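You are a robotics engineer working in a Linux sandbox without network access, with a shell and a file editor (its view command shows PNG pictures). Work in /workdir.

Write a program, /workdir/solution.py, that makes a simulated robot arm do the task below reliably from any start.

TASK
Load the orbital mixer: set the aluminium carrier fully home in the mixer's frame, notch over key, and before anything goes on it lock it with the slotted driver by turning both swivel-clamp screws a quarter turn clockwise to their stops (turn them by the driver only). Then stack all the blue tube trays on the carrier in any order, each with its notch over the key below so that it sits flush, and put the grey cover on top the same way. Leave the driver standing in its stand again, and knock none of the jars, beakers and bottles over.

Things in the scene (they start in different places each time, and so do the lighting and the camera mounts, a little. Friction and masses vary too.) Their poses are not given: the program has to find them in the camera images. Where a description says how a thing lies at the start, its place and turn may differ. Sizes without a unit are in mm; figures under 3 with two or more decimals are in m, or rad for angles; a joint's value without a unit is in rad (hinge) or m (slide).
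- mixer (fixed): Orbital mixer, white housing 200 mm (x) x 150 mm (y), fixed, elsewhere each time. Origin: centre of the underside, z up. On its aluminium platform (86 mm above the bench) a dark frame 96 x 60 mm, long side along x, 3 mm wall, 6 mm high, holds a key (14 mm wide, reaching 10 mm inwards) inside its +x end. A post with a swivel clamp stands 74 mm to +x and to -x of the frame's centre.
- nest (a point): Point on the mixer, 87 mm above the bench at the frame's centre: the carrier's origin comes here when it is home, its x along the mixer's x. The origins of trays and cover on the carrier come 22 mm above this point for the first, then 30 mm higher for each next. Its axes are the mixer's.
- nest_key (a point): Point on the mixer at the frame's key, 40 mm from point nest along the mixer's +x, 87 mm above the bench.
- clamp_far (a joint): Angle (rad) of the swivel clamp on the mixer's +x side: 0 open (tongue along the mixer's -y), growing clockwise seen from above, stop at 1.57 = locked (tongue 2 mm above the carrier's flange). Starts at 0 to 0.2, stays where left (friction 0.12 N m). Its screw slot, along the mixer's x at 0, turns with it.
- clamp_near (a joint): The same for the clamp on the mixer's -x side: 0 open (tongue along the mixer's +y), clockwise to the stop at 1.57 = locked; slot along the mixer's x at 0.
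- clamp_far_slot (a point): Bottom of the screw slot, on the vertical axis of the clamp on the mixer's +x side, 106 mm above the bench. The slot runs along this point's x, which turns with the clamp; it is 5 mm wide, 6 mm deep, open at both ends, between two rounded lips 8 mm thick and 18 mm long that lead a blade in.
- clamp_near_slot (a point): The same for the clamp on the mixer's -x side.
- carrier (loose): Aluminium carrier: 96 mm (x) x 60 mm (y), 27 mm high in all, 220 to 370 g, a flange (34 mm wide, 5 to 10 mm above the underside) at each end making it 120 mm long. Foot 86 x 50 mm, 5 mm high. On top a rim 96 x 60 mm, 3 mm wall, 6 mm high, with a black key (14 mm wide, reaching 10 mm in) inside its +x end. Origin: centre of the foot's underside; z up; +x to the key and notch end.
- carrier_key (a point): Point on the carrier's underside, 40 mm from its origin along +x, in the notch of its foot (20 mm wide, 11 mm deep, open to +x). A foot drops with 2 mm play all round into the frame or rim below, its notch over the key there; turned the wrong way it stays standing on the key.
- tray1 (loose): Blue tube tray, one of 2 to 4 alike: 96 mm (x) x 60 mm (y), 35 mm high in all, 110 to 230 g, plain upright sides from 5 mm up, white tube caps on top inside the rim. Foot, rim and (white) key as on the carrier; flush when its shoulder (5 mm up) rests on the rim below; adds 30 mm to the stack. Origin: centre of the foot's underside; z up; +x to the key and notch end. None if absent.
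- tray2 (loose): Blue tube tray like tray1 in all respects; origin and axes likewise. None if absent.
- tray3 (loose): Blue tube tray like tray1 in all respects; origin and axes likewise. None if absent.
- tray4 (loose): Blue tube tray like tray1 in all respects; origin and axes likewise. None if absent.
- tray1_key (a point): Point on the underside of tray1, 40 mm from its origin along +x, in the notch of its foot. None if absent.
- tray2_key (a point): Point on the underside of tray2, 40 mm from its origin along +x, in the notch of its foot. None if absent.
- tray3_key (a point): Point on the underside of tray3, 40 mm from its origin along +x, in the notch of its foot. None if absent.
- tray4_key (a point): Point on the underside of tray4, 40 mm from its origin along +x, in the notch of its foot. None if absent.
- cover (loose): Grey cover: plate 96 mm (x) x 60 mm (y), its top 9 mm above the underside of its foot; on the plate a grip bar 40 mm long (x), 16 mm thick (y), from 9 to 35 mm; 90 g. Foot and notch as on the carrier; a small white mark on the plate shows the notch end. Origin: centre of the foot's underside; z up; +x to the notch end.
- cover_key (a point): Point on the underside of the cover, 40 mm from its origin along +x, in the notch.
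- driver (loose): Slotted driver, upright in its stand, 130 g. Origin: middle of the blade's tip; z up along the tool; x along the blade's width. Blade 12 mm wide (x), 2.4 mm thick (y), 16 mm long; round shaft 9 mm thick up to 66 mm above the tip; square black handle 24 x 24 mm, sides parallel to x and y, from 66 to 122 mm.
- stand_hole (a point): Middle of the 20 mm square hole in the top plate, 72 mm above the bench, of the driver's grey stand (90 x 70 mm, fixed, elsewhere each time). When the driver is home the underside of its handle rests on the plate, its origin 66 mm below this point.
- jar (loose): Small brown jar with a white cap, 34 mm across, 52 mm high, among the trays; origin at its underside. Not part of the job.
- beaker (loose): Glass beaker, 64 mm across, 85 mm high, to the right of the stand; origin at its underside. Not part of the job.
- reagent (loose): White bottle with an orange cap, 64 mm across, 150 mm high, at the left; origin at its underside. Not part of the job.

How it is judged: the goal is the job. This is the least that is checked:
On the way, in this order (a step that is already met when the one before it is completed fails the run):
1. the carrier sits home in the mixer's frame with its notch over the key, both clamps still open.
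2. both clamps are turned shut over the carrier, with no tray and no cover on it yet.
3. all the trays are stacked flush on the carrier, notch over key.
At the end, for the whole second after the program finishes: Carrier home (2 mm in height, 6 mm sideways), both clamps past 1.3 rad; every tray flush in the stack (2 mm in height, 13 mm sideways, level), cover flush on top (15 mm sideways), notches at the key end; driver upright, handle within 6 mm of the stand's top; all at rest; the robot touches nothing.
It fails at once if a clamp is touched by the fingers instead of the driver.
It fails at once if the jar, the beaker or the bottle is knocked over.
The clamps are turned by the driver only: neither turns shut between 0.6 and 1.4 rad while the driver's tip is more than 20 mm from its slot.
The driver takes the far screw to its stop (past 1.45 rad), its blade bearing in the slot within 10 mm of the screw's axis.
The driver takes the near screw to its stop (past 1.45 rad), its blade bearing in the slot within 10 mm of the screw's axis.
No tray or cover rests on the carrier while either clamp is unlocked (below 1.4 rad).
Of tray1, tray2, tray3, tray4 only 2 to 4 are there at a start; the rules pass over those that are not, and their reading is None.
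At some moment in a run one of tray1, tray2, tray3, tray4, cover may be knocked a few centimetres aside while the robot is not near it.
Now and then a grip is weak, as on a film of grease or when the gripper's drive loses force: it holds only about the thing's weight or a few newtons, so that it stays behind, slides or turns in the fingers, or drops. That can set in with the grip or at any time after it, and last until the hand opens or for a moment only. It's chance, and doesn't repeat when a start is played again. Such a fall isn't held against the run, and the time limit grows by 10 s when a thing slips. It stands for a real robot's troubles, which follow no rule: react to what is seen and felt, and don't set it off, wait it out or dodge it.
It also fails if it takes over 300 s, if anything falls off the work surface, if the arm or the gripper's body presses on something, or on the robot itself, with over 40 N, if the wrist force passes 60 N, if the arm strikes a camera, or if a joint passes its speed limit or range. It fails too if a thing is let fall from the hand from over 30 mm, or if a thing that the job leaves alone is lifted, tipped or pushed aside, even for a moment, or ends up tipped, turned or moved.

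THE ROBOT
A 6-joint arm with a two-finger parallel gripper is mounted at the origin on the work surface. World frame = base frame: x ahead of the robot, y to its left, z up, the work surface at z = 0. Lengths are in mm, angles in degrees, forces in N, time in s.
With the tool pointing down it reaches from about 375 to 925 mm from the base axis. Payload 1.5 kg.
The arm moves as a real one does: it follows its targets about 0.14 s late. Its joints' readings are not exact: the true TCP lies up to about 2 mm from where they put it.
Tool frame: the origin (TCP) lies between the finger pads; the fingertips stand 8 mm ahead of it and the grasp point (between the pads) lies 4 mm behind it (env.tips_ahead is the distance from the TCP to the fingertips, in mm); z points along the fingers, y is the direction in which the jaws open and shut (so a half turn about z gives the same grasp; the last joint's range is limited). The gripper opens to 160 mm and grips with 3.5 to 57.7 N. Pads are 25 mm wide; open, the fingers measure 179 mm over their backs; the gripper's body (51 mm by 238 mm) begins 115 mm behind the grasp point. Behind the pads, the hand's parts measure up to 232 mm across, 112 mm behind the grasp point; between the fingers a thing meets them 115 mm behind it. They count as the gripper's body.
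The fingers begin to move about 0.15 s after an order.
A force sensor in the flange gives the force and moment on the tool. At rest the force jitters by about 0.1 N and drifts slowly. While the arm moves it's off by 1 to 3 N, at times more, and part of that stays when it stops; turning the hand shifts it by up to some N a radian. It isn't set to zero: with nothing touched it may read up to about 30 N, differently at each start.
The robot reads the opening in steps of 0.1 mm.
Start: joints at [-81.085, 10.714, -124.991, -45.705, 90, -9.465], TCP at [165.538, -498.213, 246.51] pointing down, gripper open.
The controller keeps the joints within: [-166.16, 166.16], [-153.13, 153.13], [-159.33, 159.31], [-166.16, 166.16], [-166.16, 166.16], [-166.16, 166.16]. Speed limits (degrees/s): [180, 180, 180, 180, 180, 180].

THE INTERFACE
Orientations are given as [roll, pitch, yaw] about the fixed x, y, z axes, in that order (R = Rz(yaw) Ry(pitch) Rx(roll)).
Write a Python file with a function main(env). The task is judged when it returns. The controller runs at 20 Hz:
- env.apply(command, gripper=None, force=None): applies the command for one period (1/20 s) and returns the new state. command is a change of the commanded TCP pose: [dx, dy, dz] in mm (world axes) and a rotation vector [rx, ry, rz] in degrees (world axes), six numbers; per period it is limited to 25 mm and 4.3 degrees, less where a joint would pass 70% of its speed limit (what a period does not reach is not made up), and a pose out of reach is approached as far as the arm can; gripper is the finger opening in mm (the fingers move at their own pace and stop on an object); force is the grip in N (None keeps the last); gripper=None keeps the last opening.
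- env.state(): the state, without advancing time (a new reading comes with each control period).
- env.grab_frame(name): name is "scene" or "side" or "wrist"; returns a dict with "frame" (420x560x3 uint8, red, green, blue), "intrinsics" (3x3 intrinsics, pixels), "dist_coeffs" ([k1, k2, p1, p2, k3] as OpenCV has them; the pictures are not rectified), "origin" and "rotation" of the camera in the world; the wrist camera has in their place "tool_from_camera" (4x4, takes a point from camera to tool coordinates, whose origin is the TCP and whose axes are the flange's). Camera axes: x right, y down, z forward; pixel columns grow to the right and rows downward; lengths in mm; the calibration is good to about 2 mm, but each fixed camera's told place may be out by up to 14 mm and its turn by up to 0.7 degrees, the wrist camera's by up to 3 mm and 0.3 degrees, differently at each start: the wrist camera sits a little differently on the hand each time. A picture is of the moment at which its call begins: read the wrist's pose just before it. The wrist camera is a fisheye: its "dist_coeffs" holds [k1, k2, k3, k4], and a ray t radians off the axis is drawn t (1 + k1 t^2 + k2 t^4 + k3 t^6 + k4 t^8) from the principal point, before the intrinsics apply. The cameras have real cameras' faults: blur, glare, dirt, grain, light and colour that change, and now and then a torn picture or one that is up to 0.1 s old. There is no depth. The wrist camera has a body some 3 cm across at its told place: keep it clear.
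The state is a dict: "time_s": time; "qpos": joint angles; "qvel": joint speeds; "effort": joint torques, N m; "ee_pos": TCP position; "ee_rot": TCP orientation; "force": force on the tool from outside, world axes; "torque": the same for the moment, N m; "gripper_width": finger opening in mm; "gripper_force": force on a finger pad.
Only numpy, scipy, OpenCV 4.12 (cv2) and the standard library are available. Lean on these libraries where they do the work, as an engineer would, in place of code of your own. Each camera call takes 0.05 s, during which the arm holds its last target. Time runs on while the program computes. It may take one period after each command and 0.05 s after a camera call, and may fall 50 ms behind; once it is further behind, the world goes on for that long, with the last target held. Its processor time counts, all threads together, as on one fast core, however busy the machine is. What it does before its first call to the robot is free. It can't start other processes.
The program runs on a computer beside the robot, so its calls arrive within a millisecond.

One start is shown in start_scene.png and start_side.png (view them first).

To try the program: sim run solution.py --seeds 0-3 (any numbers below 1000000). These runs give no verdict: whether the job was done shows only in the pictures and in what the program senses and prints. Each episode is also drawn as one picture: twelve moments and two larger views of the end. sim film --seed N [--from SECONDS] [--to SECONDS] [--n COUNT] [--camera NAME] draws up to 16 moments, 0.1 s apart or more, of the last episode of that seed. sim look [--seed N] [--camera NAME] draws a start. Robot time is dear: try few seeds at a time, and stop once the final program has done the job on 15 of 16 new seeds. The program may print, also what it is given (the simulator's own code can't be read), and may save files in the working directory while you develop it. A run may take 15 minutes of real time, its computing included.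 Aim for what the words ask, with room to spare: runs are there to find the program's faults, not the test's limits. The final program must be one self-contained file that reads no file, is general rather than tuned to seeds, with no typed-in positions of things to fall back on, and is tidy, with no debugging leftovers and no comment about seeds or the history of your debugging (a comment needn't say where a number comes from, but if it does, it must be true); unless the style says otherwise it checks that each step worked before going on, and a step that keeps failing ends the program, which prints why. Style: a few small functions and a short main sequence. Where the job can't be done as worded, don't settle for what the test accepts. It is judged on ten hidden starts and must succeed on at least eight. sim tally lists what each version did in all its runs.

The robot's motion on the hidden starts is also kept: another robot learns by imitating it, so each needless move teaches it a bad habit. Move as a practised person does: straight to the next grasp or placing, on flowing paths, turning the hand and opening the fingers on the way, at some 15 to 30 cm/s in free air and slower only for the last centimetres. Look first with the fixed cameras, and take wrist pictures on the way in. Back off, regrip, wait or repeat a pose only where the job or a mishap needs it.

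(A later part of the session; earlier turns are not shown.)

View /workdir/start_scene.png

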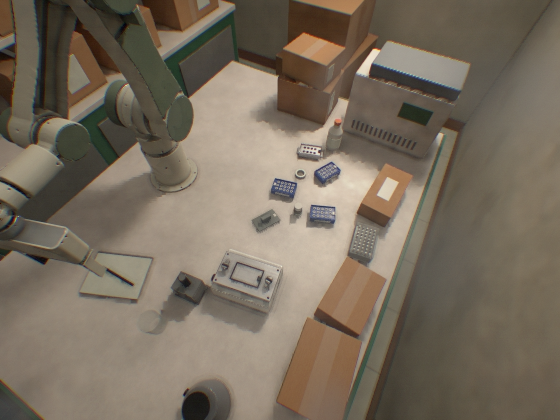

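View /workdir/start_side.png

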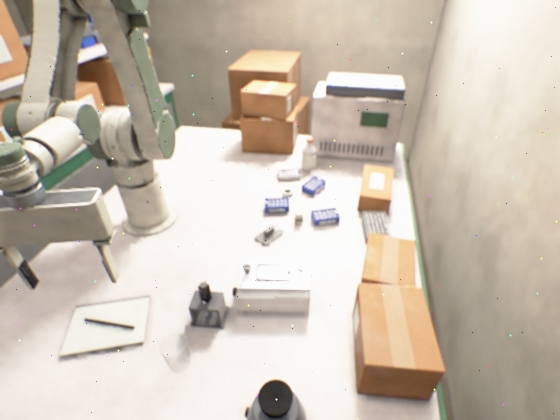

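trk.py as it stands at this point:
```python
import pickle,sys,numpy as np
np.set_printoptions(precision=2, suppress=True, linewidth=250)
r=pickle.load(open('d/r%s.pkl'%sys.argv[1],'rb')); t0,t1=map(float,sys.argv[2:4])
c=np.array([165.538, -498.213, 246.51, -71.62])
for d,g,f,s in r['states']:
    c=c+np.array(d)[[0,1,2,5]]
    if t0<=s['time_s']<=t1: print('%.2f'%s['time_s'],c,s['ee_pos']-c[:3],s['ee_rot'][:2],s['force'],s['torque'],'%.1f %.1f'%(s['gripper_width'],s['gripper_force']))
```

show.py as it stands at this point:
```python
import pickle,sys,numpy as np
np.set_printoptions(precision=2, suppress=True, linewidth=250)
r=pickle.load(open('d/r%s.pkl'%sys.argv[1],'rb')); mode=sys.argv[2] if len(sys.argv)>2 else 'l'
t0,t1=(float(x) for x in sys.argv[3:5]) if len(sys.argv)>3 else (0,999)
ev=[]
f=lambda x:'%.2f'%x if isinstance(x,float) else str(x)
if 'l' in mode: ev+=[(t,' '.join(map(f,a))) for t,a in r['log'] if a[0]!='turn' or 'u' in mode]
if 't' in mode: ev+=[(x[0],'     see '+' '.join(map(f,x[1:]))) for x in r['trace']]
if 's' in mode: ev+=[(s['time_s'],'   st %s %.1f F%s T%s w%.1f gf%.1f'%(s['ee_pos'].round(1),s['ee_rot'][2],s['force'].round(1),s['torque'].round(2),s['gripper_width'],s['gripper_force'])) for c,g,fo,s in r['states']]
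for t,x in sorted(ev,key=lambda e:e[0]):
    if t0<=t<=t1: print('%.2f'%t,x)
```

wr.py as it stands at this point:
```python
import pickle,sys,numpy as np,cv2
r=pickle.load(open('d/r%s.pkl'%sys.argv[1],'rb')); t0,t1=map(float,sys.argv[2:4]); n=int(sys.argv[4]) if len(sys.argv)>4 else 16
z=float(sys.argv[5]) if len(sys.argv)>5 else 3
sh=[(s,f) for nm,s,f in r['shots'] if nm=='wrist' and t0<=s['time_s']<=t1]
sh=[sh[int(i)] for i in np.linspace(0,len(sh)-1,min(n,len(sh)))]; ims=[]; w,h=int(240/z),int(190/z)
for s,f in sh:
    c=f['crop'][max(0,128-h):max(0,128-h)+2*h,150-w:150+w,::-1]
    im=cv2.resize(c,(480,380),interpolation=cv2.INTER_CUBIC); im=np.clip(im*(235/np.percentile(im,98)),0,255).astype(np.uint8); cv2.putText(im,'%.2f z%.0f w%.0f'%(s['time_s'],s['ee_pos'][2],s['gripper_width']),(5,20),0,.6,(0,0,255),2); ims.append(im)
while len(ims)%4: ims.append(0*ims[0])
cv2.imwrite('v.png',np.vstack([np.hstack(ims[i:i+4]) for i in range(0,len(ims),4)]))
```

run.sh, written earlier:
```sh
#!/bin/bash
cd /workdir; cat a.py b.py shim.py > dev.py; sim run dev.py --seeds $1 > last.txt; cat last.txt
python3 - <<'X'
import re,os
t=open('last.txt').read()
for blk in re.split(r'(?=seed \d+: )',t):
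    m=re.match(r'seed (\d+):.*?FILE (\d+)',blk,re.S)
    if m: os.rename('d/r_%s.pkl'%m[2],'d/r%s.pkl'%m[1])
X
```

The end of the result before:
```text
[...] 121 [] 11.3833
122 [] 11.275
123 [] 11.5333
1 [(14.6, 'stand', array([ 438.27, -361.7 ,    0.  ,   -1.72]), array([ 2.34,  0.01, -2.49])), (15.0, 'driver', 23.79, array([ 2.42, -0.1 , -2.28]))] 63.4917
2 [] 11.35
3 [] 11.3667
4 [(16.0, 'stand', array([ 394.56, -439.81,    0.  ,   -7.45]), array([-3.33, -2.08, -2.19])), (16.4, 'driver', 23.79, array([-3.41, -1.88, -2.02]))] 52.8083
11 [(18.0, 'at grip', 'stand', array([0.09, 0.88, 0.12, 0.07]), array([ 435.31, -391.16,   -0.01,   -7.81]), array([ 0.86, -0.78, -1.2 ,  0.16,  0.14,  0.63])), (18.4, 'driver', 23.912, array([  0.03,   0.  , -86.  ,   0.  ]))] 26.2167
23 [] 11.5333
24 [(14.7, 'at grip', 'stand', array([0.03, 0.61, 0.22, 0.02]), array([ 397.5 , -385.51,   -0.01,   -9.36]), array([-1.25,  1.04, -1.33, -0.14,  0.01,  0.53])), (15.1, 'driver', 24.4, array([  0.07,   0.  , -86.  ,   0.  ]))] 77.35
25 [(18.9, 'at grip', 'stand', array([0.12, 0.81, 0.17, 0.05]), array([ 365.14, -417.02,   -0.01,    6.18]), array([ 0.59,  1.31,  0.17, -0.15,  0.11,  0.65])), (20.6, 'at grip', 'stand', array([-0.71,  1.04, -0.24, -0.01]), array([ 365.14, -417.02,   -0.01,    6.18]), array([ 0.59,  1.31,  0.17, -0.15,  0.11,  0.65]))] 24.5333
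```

```bash
cd /workdir && cat > t9.py <<'X'
exec(open('rp.py').read())
ims=[]; out={}
for seed in (100,102,103,106,112,114,116,117,119,121,122,123,11,24,25):
    r=rec(seed); th=dict(r['log'][0][1][0])
    if seed>=100:
        mount,nest=r['log'][-1][1][1:]; st=th['stand'].copy(); st[:2]+=nest[:2]-th['nest'][:2]; st[3]=0; t1=99
    else:
        t1,a=next((t,a) for t,a in r['log'] if a[0]=='at grip' and a[1]=='stand'); st,mount=a[3:5]
    S=[picture(s,f,mount) for s,f in shots(r,0,t1)]
    V=[p for p in S if p.edges('stand',st)[3]>.6 and apart(p.origin,st)<170]
    if seed>=100:
        c=st*[1,1,0,0]; B=peaks(np.mean([match(p,'stand',c,(40,40),AHEAD) for p in V],0),c,AHEAD)[0][1]
        B=B+np.median([fit(p,'stand',B)[0]-B for p in V],0)*[1,1,0,1]
    else: B=st
    out[seed]=B,mount,t1
    ps=[min(V,key=lambda p:apart(p.origin,B)), V[-1]]
    print(seed,B,len(V),[ (p.origin-B[:3]).round() for p in ps])
    for p in ps:
        o=p.plan(p.rgb,B[:2]-40,(320,320),128,.25)[...,::-1]; lo,hi=np.percentile(o,[.2,55]); o=np.clip((o-lo)/(hi-lo)*230+10,0,255).astype(np.uint8).copy()
        cv2.polylines(o,[cv2.boxPoints(((160,160),np.array((24,24))/.25,B[3])).round().astype(int)],True,(0,0,255)); o=o[::-1].copy(); cv2.putText(o,'%d %.0f'%(seed,B[3]),(5,20),0,.6,(0,0,255),2); ims.append(o)
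pickle.dump(out,open('d/stands.pkl','wb'))
cv2.imwrite('v.png',np.vstack([np.hstack(ims[i:i+6]) for i in range(0,30,6)]))
X
python3 t9.py
```

View /workdir/v.png

```text
100 [ 386.82 -369.2     0.      5.41] 9 [array([ 18.,  -9., 396.]), array([ 60.,   8., 346.])]
102 [ 477.3  -426.25    0.    -10.53] 12 [array([ 77.,  43., 347.]), array([ 77.,  43., 347.])]
103 [ 460.   -368.44    0.     -8.09] 9 [array([  3.,  28., 386.]), array([ 82.,  25., 347.])]
106 [ 497.44 -371.93    0.     -3.22] 11 [array([-46.,  42., 382.]), array([ 79.,   9., 344.])]
112 [ 462.91 -422.38    0.     -8.49] 10 [array([-46.,  41., 389.]), array([ 82.,   5., 344.])]
114 [ 466.62 -426.43    0.      4.63] 9 [array([-38.,  54., 389.]), array([ 76.,  47., 346.])]
116 [ 423.76 -467.92    0.      7.44] 9 [array([-43.,  29., 401.]), array([ 96.,  41., 345.])]
117 [ 355.18 -367.96    0.      3.08] 8 [array([ 82.,   5., 346.]), array([ 82.,   5., 346.])]
119 [ 458.02 -439.56    0.      0.66] 9 [array([-57.,  54., 403.]), array([ 83.,  48., 347.])]
121 [ 374.61 -339.24    0.     -8.99] 8 [array([ 29., -49., 402.]), array([ 71.,   7., 348.])]
122 [ 403.59 -360.47    0.      7.48] 8 [array([  3.,   0., 395.]), array([ 59.,  12., 348.])]
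123 [ 437.22 -455.08    0.     -6.26] 9 [array([-23.,  65., 395.]), array([ 84.,   2., 344.])]
11 [ 435.31 -391.16   -0.01   -7.81] 10 [array([-31.,  11., 399.]), array([ 74.,  -5., 349.])]
24 [ 397.5  -385.51   -0.01   -9.36] 7 [array([ 31., -14., 396.]), array([ 72., -11., 344.])]
25 [ 365.14 -417.02   -0.01    6.18] 8 [array([ -7.,   9., 400.]), array([ 74.,  10., 342.])]
```

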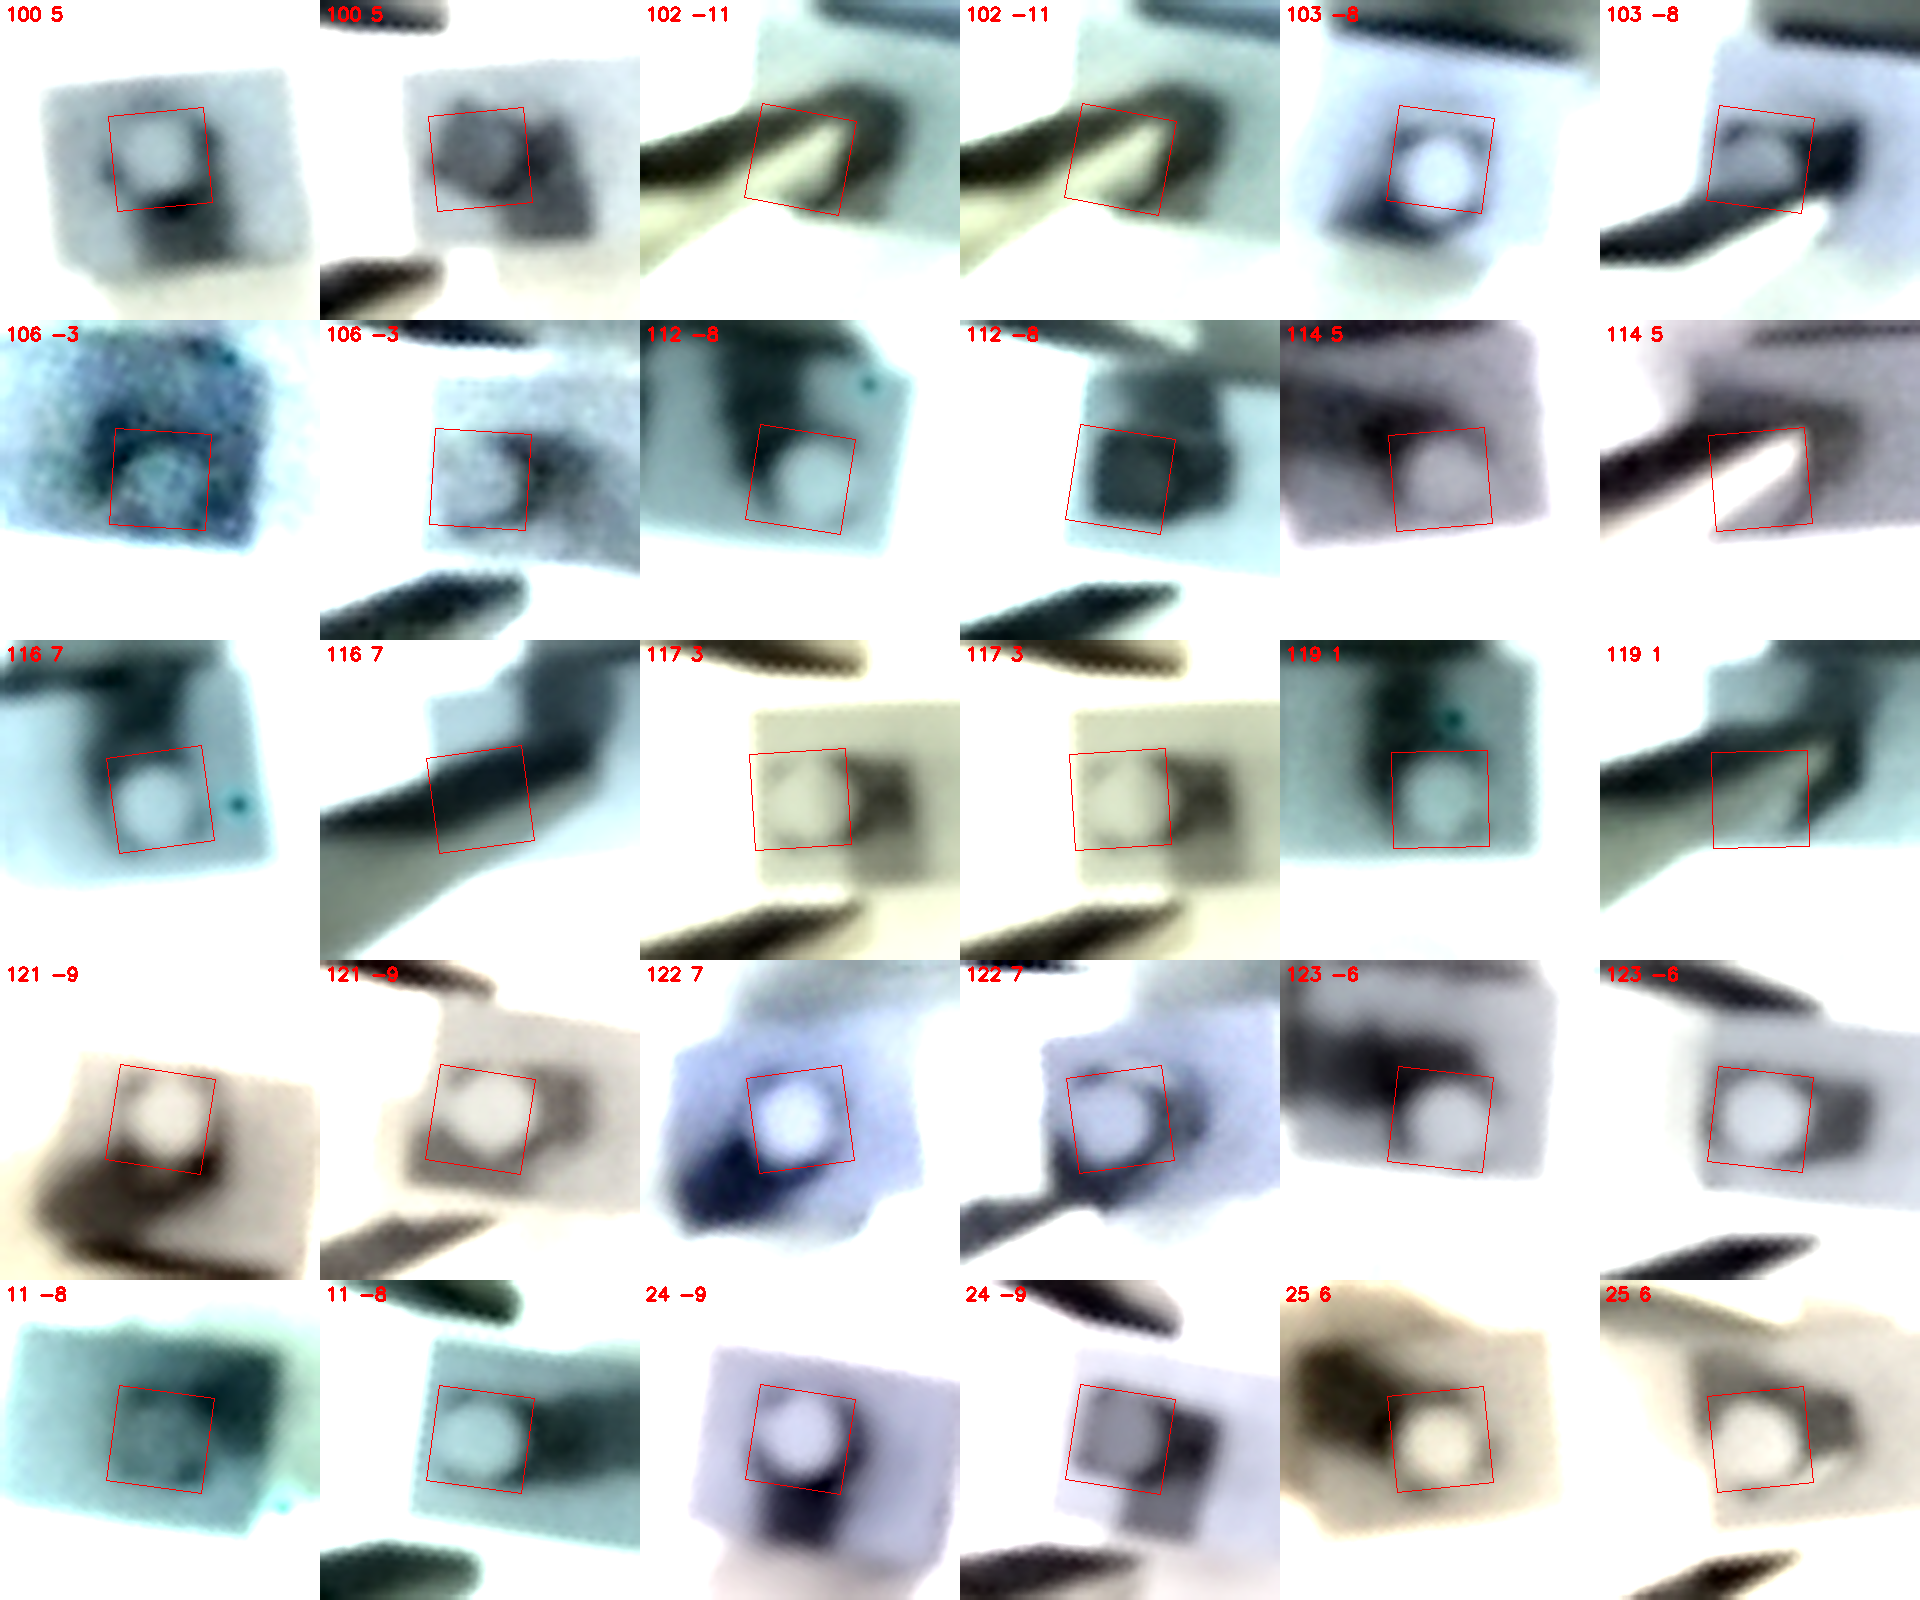

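```bash
cd /workdir && cat > exp1.py <<'X'
def _main(env):
    robot = Robot(env, survey(env))
    nest, stand = (next(t for t in robot.things if t.kind == k) for k in ("nest", "stand"))
    robot.opening=76
    robot.move(wrist_yaw(compose(nest.pose, np.array([-60, 0, 85, 0])))[0]); robot.finish(stand,nest)
    hand=lambda replan=False: stand.pose + up(92)
    reach(robot, stand, hand, lambda: 34, 58)
    g=robot.goal.copy()
    def close(f,n=9):
        robot.opening,robot.squeeze=0,f
        for _ in range(n): robot.tick()
        return robot.width
    def go(yaw,z=0,**k): robot.move(g+[0,0,z,yaw],**k); robot.finish(); [robot.tick() for _ in range(3)]
    def square(y):
        s=1
        for _ in range(5):
            w=close(35)
            if w<24.6: return y
            th=np.degrees(np.arcsin(min(w/33.8,1)))-45; robot.open(46); print(' sq',y,w); y+=s*th; s=-s; go(y)
    y=square(0); print('initial',y)
    for th in (8,14,22,-14,-22,-32):
        o=[]
        for m in 'ABCD':
            go(-th); robot.open(46)
            if m=='A':
                go(0,58); LOG('view',-th); robot.look(stand); go(0,30); robot.look(stand); go(0,10); robot.look(stand)
            if m in 'CD':
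                go(0,14); w0=close(3.5 if m=='C' else 7); f=robot.state['force'][2]; go(0,0,speed=50); o.append('%s %.1f>%.1f F%.0f'%(m,w0,robot.width,robot.state['force'][2]-f))
            else:
                go(0); o.append('%s %.1f'%(m,close(35 if m=='A' else 3.5)))
            w=close(35,3)
            if w>24.6:
                robot.open(46); y=-np.sign(th)*(np.degrees(np.arcsin(min(w/33.8,1)))-45); go(y); close(35)
        print(th,o)
X
./run.sh 25,26 exp1.py
```

```text
seed 25: ran (115.7 s, 2.0 s of it while the program computed)
  peaks (forces smoothed over 0.04 s; joint_speed as a share of its limit): {'wrist_N': 17.16, 'joint_speed': 0.33}
  printed:
     sq 0 29.768
     sq 16.728136400347303 28.06
    initial 5.611159017614064
    8 ['A 26.6', 'B 27.6', 'C 27.3>24.0 F7', 'D 25.3>24.0 F1']
    14 ['A 27.1', 'B 29.3', 'C 29.3>24.0 F8', 'D 27.4>24.0 F15']
    22 ['A 29.0', 'B 31.1', 'C 31.4>24.0 F8', 'D 30.1>24.0 F15']
    -14 ['A 25.3', 'B 29.2', 'C 29.6>24.0 F7', 'D 27.2>24.0 F16']
    -22 ['A 28.4', 'B 30.9', 'C 31.0>24.0 F8', 'D 29.9>24.0 F15']
    -32 ['A 31.1', 'B 32.7', 'C 33.1>33.1 F9', 'D 32.6>32.5 F17']
    END 114.4 FILE 1799223753333977115
seed 26: ran (115.43 s, 1.98 s of it while the program computed)
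  peaks (forces smoothed over 0.04 s; joint_speed as a share of its limit): {'wrist_N': 18.89, 'joint_speed': 0.33}
  printed:
     sq 0 25.375999999999998
     sq 3.6570550334811216 26.23
    initial -2.241954358170176
    8 ['A 26.6', 'B 27.8', 'C 26.6>24.0 F8', 'D 25.7>24.0 F17']
    14 ['A 26.6', 'B 29.5', 'C 28.9>24.0 F-0', 'D 28.2>24.0 F16']
    22 ['A 28.9', 'B 31.5', 'C 31.7>28.1 F8', 'D 30.6>24.0 F16']
    -14 ['A 24.8', 'B 28.8', 'C 28.9>24.0 F8', 'D 27.1>24.0 F16']
    -22 ['A 28.4', 'B 31.0', 'C 31.0>24.0 F8', 'D 29.8>24.0 F16']
    -32 ['A 31.0', 'B 32.8', 'C 32.9>33.1 F8', 'D 32.7>32.7 F18']
    END 114.1333 FILE 1799223756811547698
seed 25 drawn, picture: /workdir/pics/film_53_25.png
seed 26 drawn, picture: /workdir/pics/film_53_26.png
2 run
```

```bash
cd /workdir && python3 - <<'X'
import pickle,numpy as np
r=pickle.load(open('d/r24.pkl','rb'))
F=np.array([[s['time_s'],*s['force']] for c,g,f,s in r['states']]); n=np.linalg.norm(F[:,1:]-np.median(F[:,1:],0),axis=1)
print(F[n>15].round(1))
X
python3 trk.py 24 75.4 76.4; python3 show.py 24 lt 71 77 | cut -c1-140;  python3 show.py 24 lt 47.4 52.2 | cut -c1-140
```

View /workdir/pics/film_51_24.png

```text
[[ 20.7  -9.1   0.6  14. ]
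 [ 51.1 -10.4  -1.7  29.3]
 [ 51.1 -13.7  -1.   40.8]
 [ 51.2 -14.1  -0.9  42.1]
 [ 51.2 -15.3  -1.2  44.2]
 [ 51.3 -15.2  -1.1  43.2]
 [ 51.3 -14.5  -1.3  41.6]
 [ 51.4  -8.5  -6.8  32.9]
 [ 51.4  -4.3  -5.2  30.1]
 [ 51.5  -8.2   0.6  37.4]
 [ 51.5 -22.    5.5  56.2]
 [ 51.6 -18.1   6.8  51. ]
 [ 51.6 -16.1   7.   47.1]
 [ 51.7  -9.5   6.3  34.4]
 [ 51.8  -2.2   6.5  21.6]]
75.45 [ 584.26 -267.56  274.2     3.23] [-0.76 17.31  0.99] [179.9    0.05] [ 0.38 -5.96  1.2 ] [-0.33  0.09  0.09] 15.9 22.0
75.50 [ 584.18 -269.65  272.53    2.99] [-0.74 12.68  2.53] [179.94   0.02] [-0.37 -4.84  1.88] [-0.12  0.11  0.09] 15.9 22.0
75.55 [ 584.17 -270.38  269.48    2.89] [-0.25  8.67  5.34] [179.97  -0.04] [-0.51 -2.58  2.42] [-0.    0.02  0.07] 15.9 22.0
75.60 [ 584.18 -270.45  265.67    2.87] [-0.43  4.45  8.12] [179.93  -0.02] [-0.68 -4.71  2.88] [-0.16  0.11  0.08] 15.9 22.0
75.65 [ 584.2  -270.44  262.14    2.86] [-0.28  2.36  9.41] [179.94  -0.03] [ 0.07 -4.6   2.69] [-0.1   0.1   0.09] 15.9 22.0
75.70 [ 584.21 -270.43  259.76    2.85] [0.24 1.67 8.78] [179.97  -0.06] [-0.14 -3.81  2.3 ] [-0.02  0.05  0.1 ] 15.9 22.0
75.75 [ 584.21 -270.43  258.77    2.85] [0.24 1.36 6.21] [179.99  -0.02] [-0.84 -4.03  1.83] [-0.04  0.06  0.09] 15.9 22.0
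75.80 [ 584.21 -270.43  258.53    2.85] [-0.22  1.59  2.73] [-179.92    0.09] [-0.57 -3.5   1.12] [-0.1  -0.08  0.11] 15.9 22.0
75.85 [ 584.21 -270.43  257.96    2.85] [-0.57  1.87  0.72] [-179.85    0.17] [ 0.38 -3.25  0.78] [-0.04 -0.02  0.1 ] 15.9 22.0
75.90 [ 584.21 -270.43  257.26    2.85] [-0.55  1.67  0.45] [-179.86    0.17] [ 0.05 -3.58  0.67] [-0.02  0.09  0.11] 15.9 22.0
75.95 [ 584.21 -270.43  256.56    2.85] [-0.1   1.23  1.18] [-179.92    0.08] [-0.3  -3.32  1.08] [-0.01  0.07  0.09] 15.9 22.0
76.00 [ 584.21 -270.43  255.86    2.85] [0.38 0.77 2.07] [-180.     -0.02] [ 0.08 -3.19  1.54] [0.   0.05 0.09] 15.9 22.0
76.05 [ 584.21 -270.43  255.16    2.85] [0.56 0.46 2.53] [179.97  -0.07] [-0.01 -3.37  1.66] [-0.03  0.05  0.09] 15.9 22.0
76.10 [ 584.21 -270.43  254.46    2.85] [0.71 0.22 2.84] [179.94  -0.11] [-0.34 -3.03  4.2 ] [0.08 0.19 0.09] 15.9 22.0
76.15 [ 584.21 -270.43  253.76    2.85] [ 1.02 -0.09  3.51] [179.89  -0.18] [-1.82 -1.69  7.82] [0.35 0.59 0.09] 15.9 22.0
76.35 [ 584.21 -270.43  257.46    2.85] [ 1.95 -0.8  -0.24] [179.77  -0.37] [-3.38 -0.9  12.63] [0.65 1.05 0.08] 15.9 22.0
76.40 [ 584.21 -270.43  257.46    2.85] [ 1.91 -0.76 -0.23] [179.78  -0.36] [-2.62 -1.68 12.18] [0.51 0.79 0.08] 15.9 22.0
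71.03 find_again [(np.float32(0.95636356), array([601.91, 151.25,   0.  ,  48.  ])), (np.float32(0.9350537), array([604.41, 153.75,  30.  , 
71.03 grip cover [601.91 151.25   7.06  48.  ] (np.float64(48.38233822138814), array([ 0.,  0., 21.,  0.]), 16, np.float64(86.50130616076048
71.45      see cover False 0.95650196 0.87 [603.53 149.84  11.58  49.39] True
71.65      see cover False 0.9571544 0.88 [604.04 148.78  -1.7   49.54] True
71.85      see cover False 0.8815143 0.79 [602.38 150.78   8.78  47.12] True
72.05      see cover False 0.942761 0.87 [604.53 149.56   7.11  49.71] True
72.25      see cover False 0.946926 0.86 [603.2  149.71   5.94  49.26] True
72.85 at grip cover [-0.83 -0.12  0.16 -0.02] [603.6  149.74   7.06  49.26] [-4.38  1.56 -0.63 -0.06  0.12  0.43]
73.35      see cover True 0.95527685 0.81 [ -0.22   0.03 -19.35   0.09] True
73.55      see cover True 0.9498435 0.83 [  0.74  -1.49 -11.99   2.4 ] True
73.75      see cover True 0.9101861 0.63 [  1.18  -5.09 -10.61   7.95] True
73.95      see cover True 0.93675214 0.89 [ -0.73   0.17 -20.91   0.02] True
74.15      see cover True 0.9424223 0.87 [ -0.84   0.19 -21.58   0.09] True
74.35      see cover True 0.94328225 0.89 [ -0.92   0.34 -22.42  -0.21] True
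74.55      see cover True 0.8978007 0.88 [ -0.9    0.39 -21.61  -0.39] True
74.75      see cover True 0.9400592 0.88 [ -1.1    0.27 -22.6   -0.21] True
74.95      see cover True 0.93858564 0.85 [ -1.12   0.31 -22.43  -0.4 ] True
74.95      see tray False 0.63936937 0.54 [ 584.8  -266.97  201.96    3.78] True
75.15      see cover True 0.9309763 0.83 [ -0.82  -0.13 -20.15   0.25] True
75.15      see tray False 0.69666505 0.54 [ 584.18 -269.52  200.05    3.6 ] True
75.35      see cover True 0.7808522 0.63 [ -0.09  -2.45 -15.58   3.64] True
75.35      see tray False 0.8111289 0.77 [ 583.63 -270.15  200.15    2.67] True
75.75 above [ 0.24  1.36 14.33  0.16] held [ -1.04   0.02 -21.66   0.04] False below [ 583.17 -270.46  199.03    2.89] [-4.23  1.53 -0.59 -0
76.15 landed None True [ 1.02 -0.09  6.61  0.03]
76.15      see cover True 0.83984226 0.72 [ -1.32  -0.36 -33.54   0.68] True
76.15      see cover True 0.8784926 0.73 [ -1.44  -0.35 -33.13   0.68] True
76.15      see cover True 0.8660696 0.73 [ -1.45  -0.21 -31.06   0.56] True
76.45      see cover False 0.8584372 0.72 [ 584.35 -271.3   224.2     3.36] True
76.60 placed 2 False [ 1.55 -0.97  0.01  0.37] -2.00
76.60      see cover False 0.81874645 0.75 [ 584.74 -271.4   229.8     3.22] True
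47.47 placed 2 True [ 1.57 -0.81  0.08 -0.04] 0.57
47.47 grip tray [ 431.63  186.69    0.   -162.  ] (np.float64(334.9133539655499), array([  0.,   0.,  18., 180.]), 60, np.float64(18.6136672
47.47      see tray False 0.8758457 0.72 [ 581.65 -269.4   139.33    2.48] True
49.47 grip tray [ 456.95  139.98    0.   -158.47] (np.float64(455.05141288361995), array([  8.,  -0.,  18., 180.]), 60, np.float64(7.5017588
49.47      see tray False 0.5784843 0.45 [ 457.43  139.6     2.19 -158.47] True
49.73      see tray False 0.7250939 0.60 [ 442.26  134.04    2.06 -158.27] True
49.92 grip tray [ 441.91  134.02    0.   -158.31] (np.float64(404.4503059890655), array([  0.,   0.,  18., 180.]), 60, np.float64(8.00373926
49.92      see tray False 0.80738854 0.62 [ 441.72  133.92   -1.03 -158.33] True
50.12      see tray False 0.7997937 0.62 [ 441.9   134.02   -0.51 -158.4 ] True
50.33      see tray False 0.76241213 0.69 [ 441.45  133.48   -3.69 -158.5 ] True
50.52      see tray False 0.7976513 0.67 [ 442.44  134.28    1.89 -158.37] True
51.17 at grip tray [ 3.76 -0.04  5.21 -0.23] [ 442.05  134.03   -0.   -158.39] [-3.16  1.64 -0.68 -0.12 -0.01  0.62]
51.62      see tray True 0.80346435 0.74 [  -5.12    0.09  -24.1  -181.55] True
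51.83      see tray True 0.801883 0.74 [  -5.26    0.04  -24.45 -181.55] True
52.02      see tray True 0.8123431 0.75 [  -5.23    0.    -24.39 -181.49] True
```

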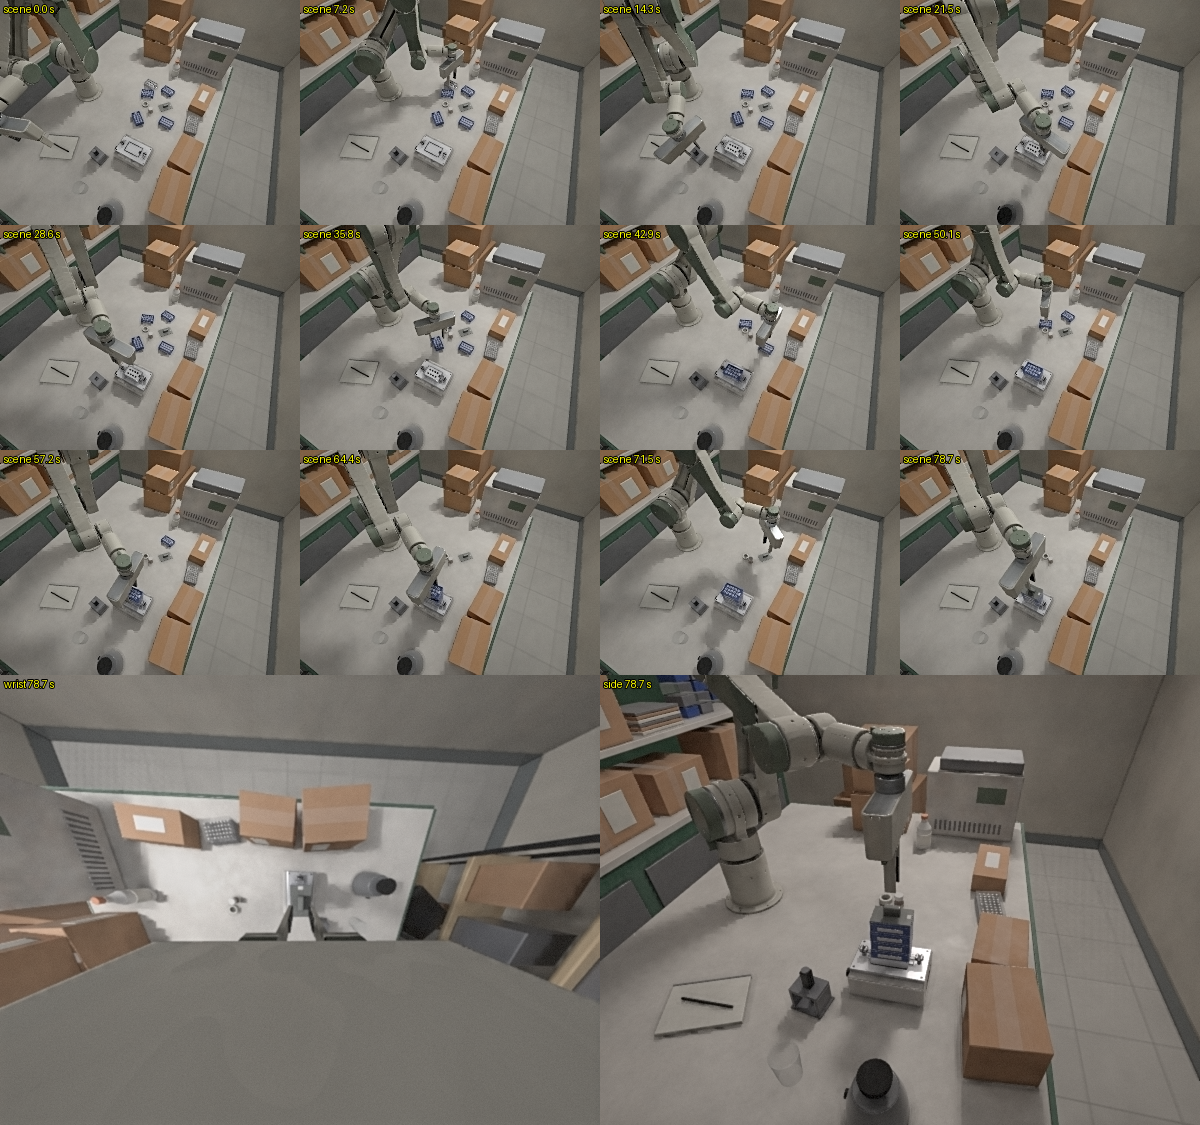

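```bash
cd /workdir && python3 show.py 24 l 0 1; python3 wr.py 24 49.2 52.4 12 2.5
```

View /workdir/v.png

```text
0.00 [('nest', array([ 577.5, -265. ,   87. ,    0. ])), ('carrier', array([405. , 287.5,   0. ,  -6. ])), ('tray', array([472.5, -42.5,   0. , 138. ])), ('tray', array([560. , 282.5,   0. , -12. ])), ('tray', array([665.,  20.,   0.,   0.])), ('tray', array([ 430.,  185.,    0., -162.])), ('cover', array([602.5, 145. ,   0. ,  48. ])), ('stand', array([ 397.5, -382.5,    0. ,   -9. ])), ('bottle', array([532.5, 492.5,   0. ,   0. ])), ('tape', array([460.,  95.,   0.,   0.])), ('jar', array([522.5,  60. ,   0. ,   0. ]))]
```

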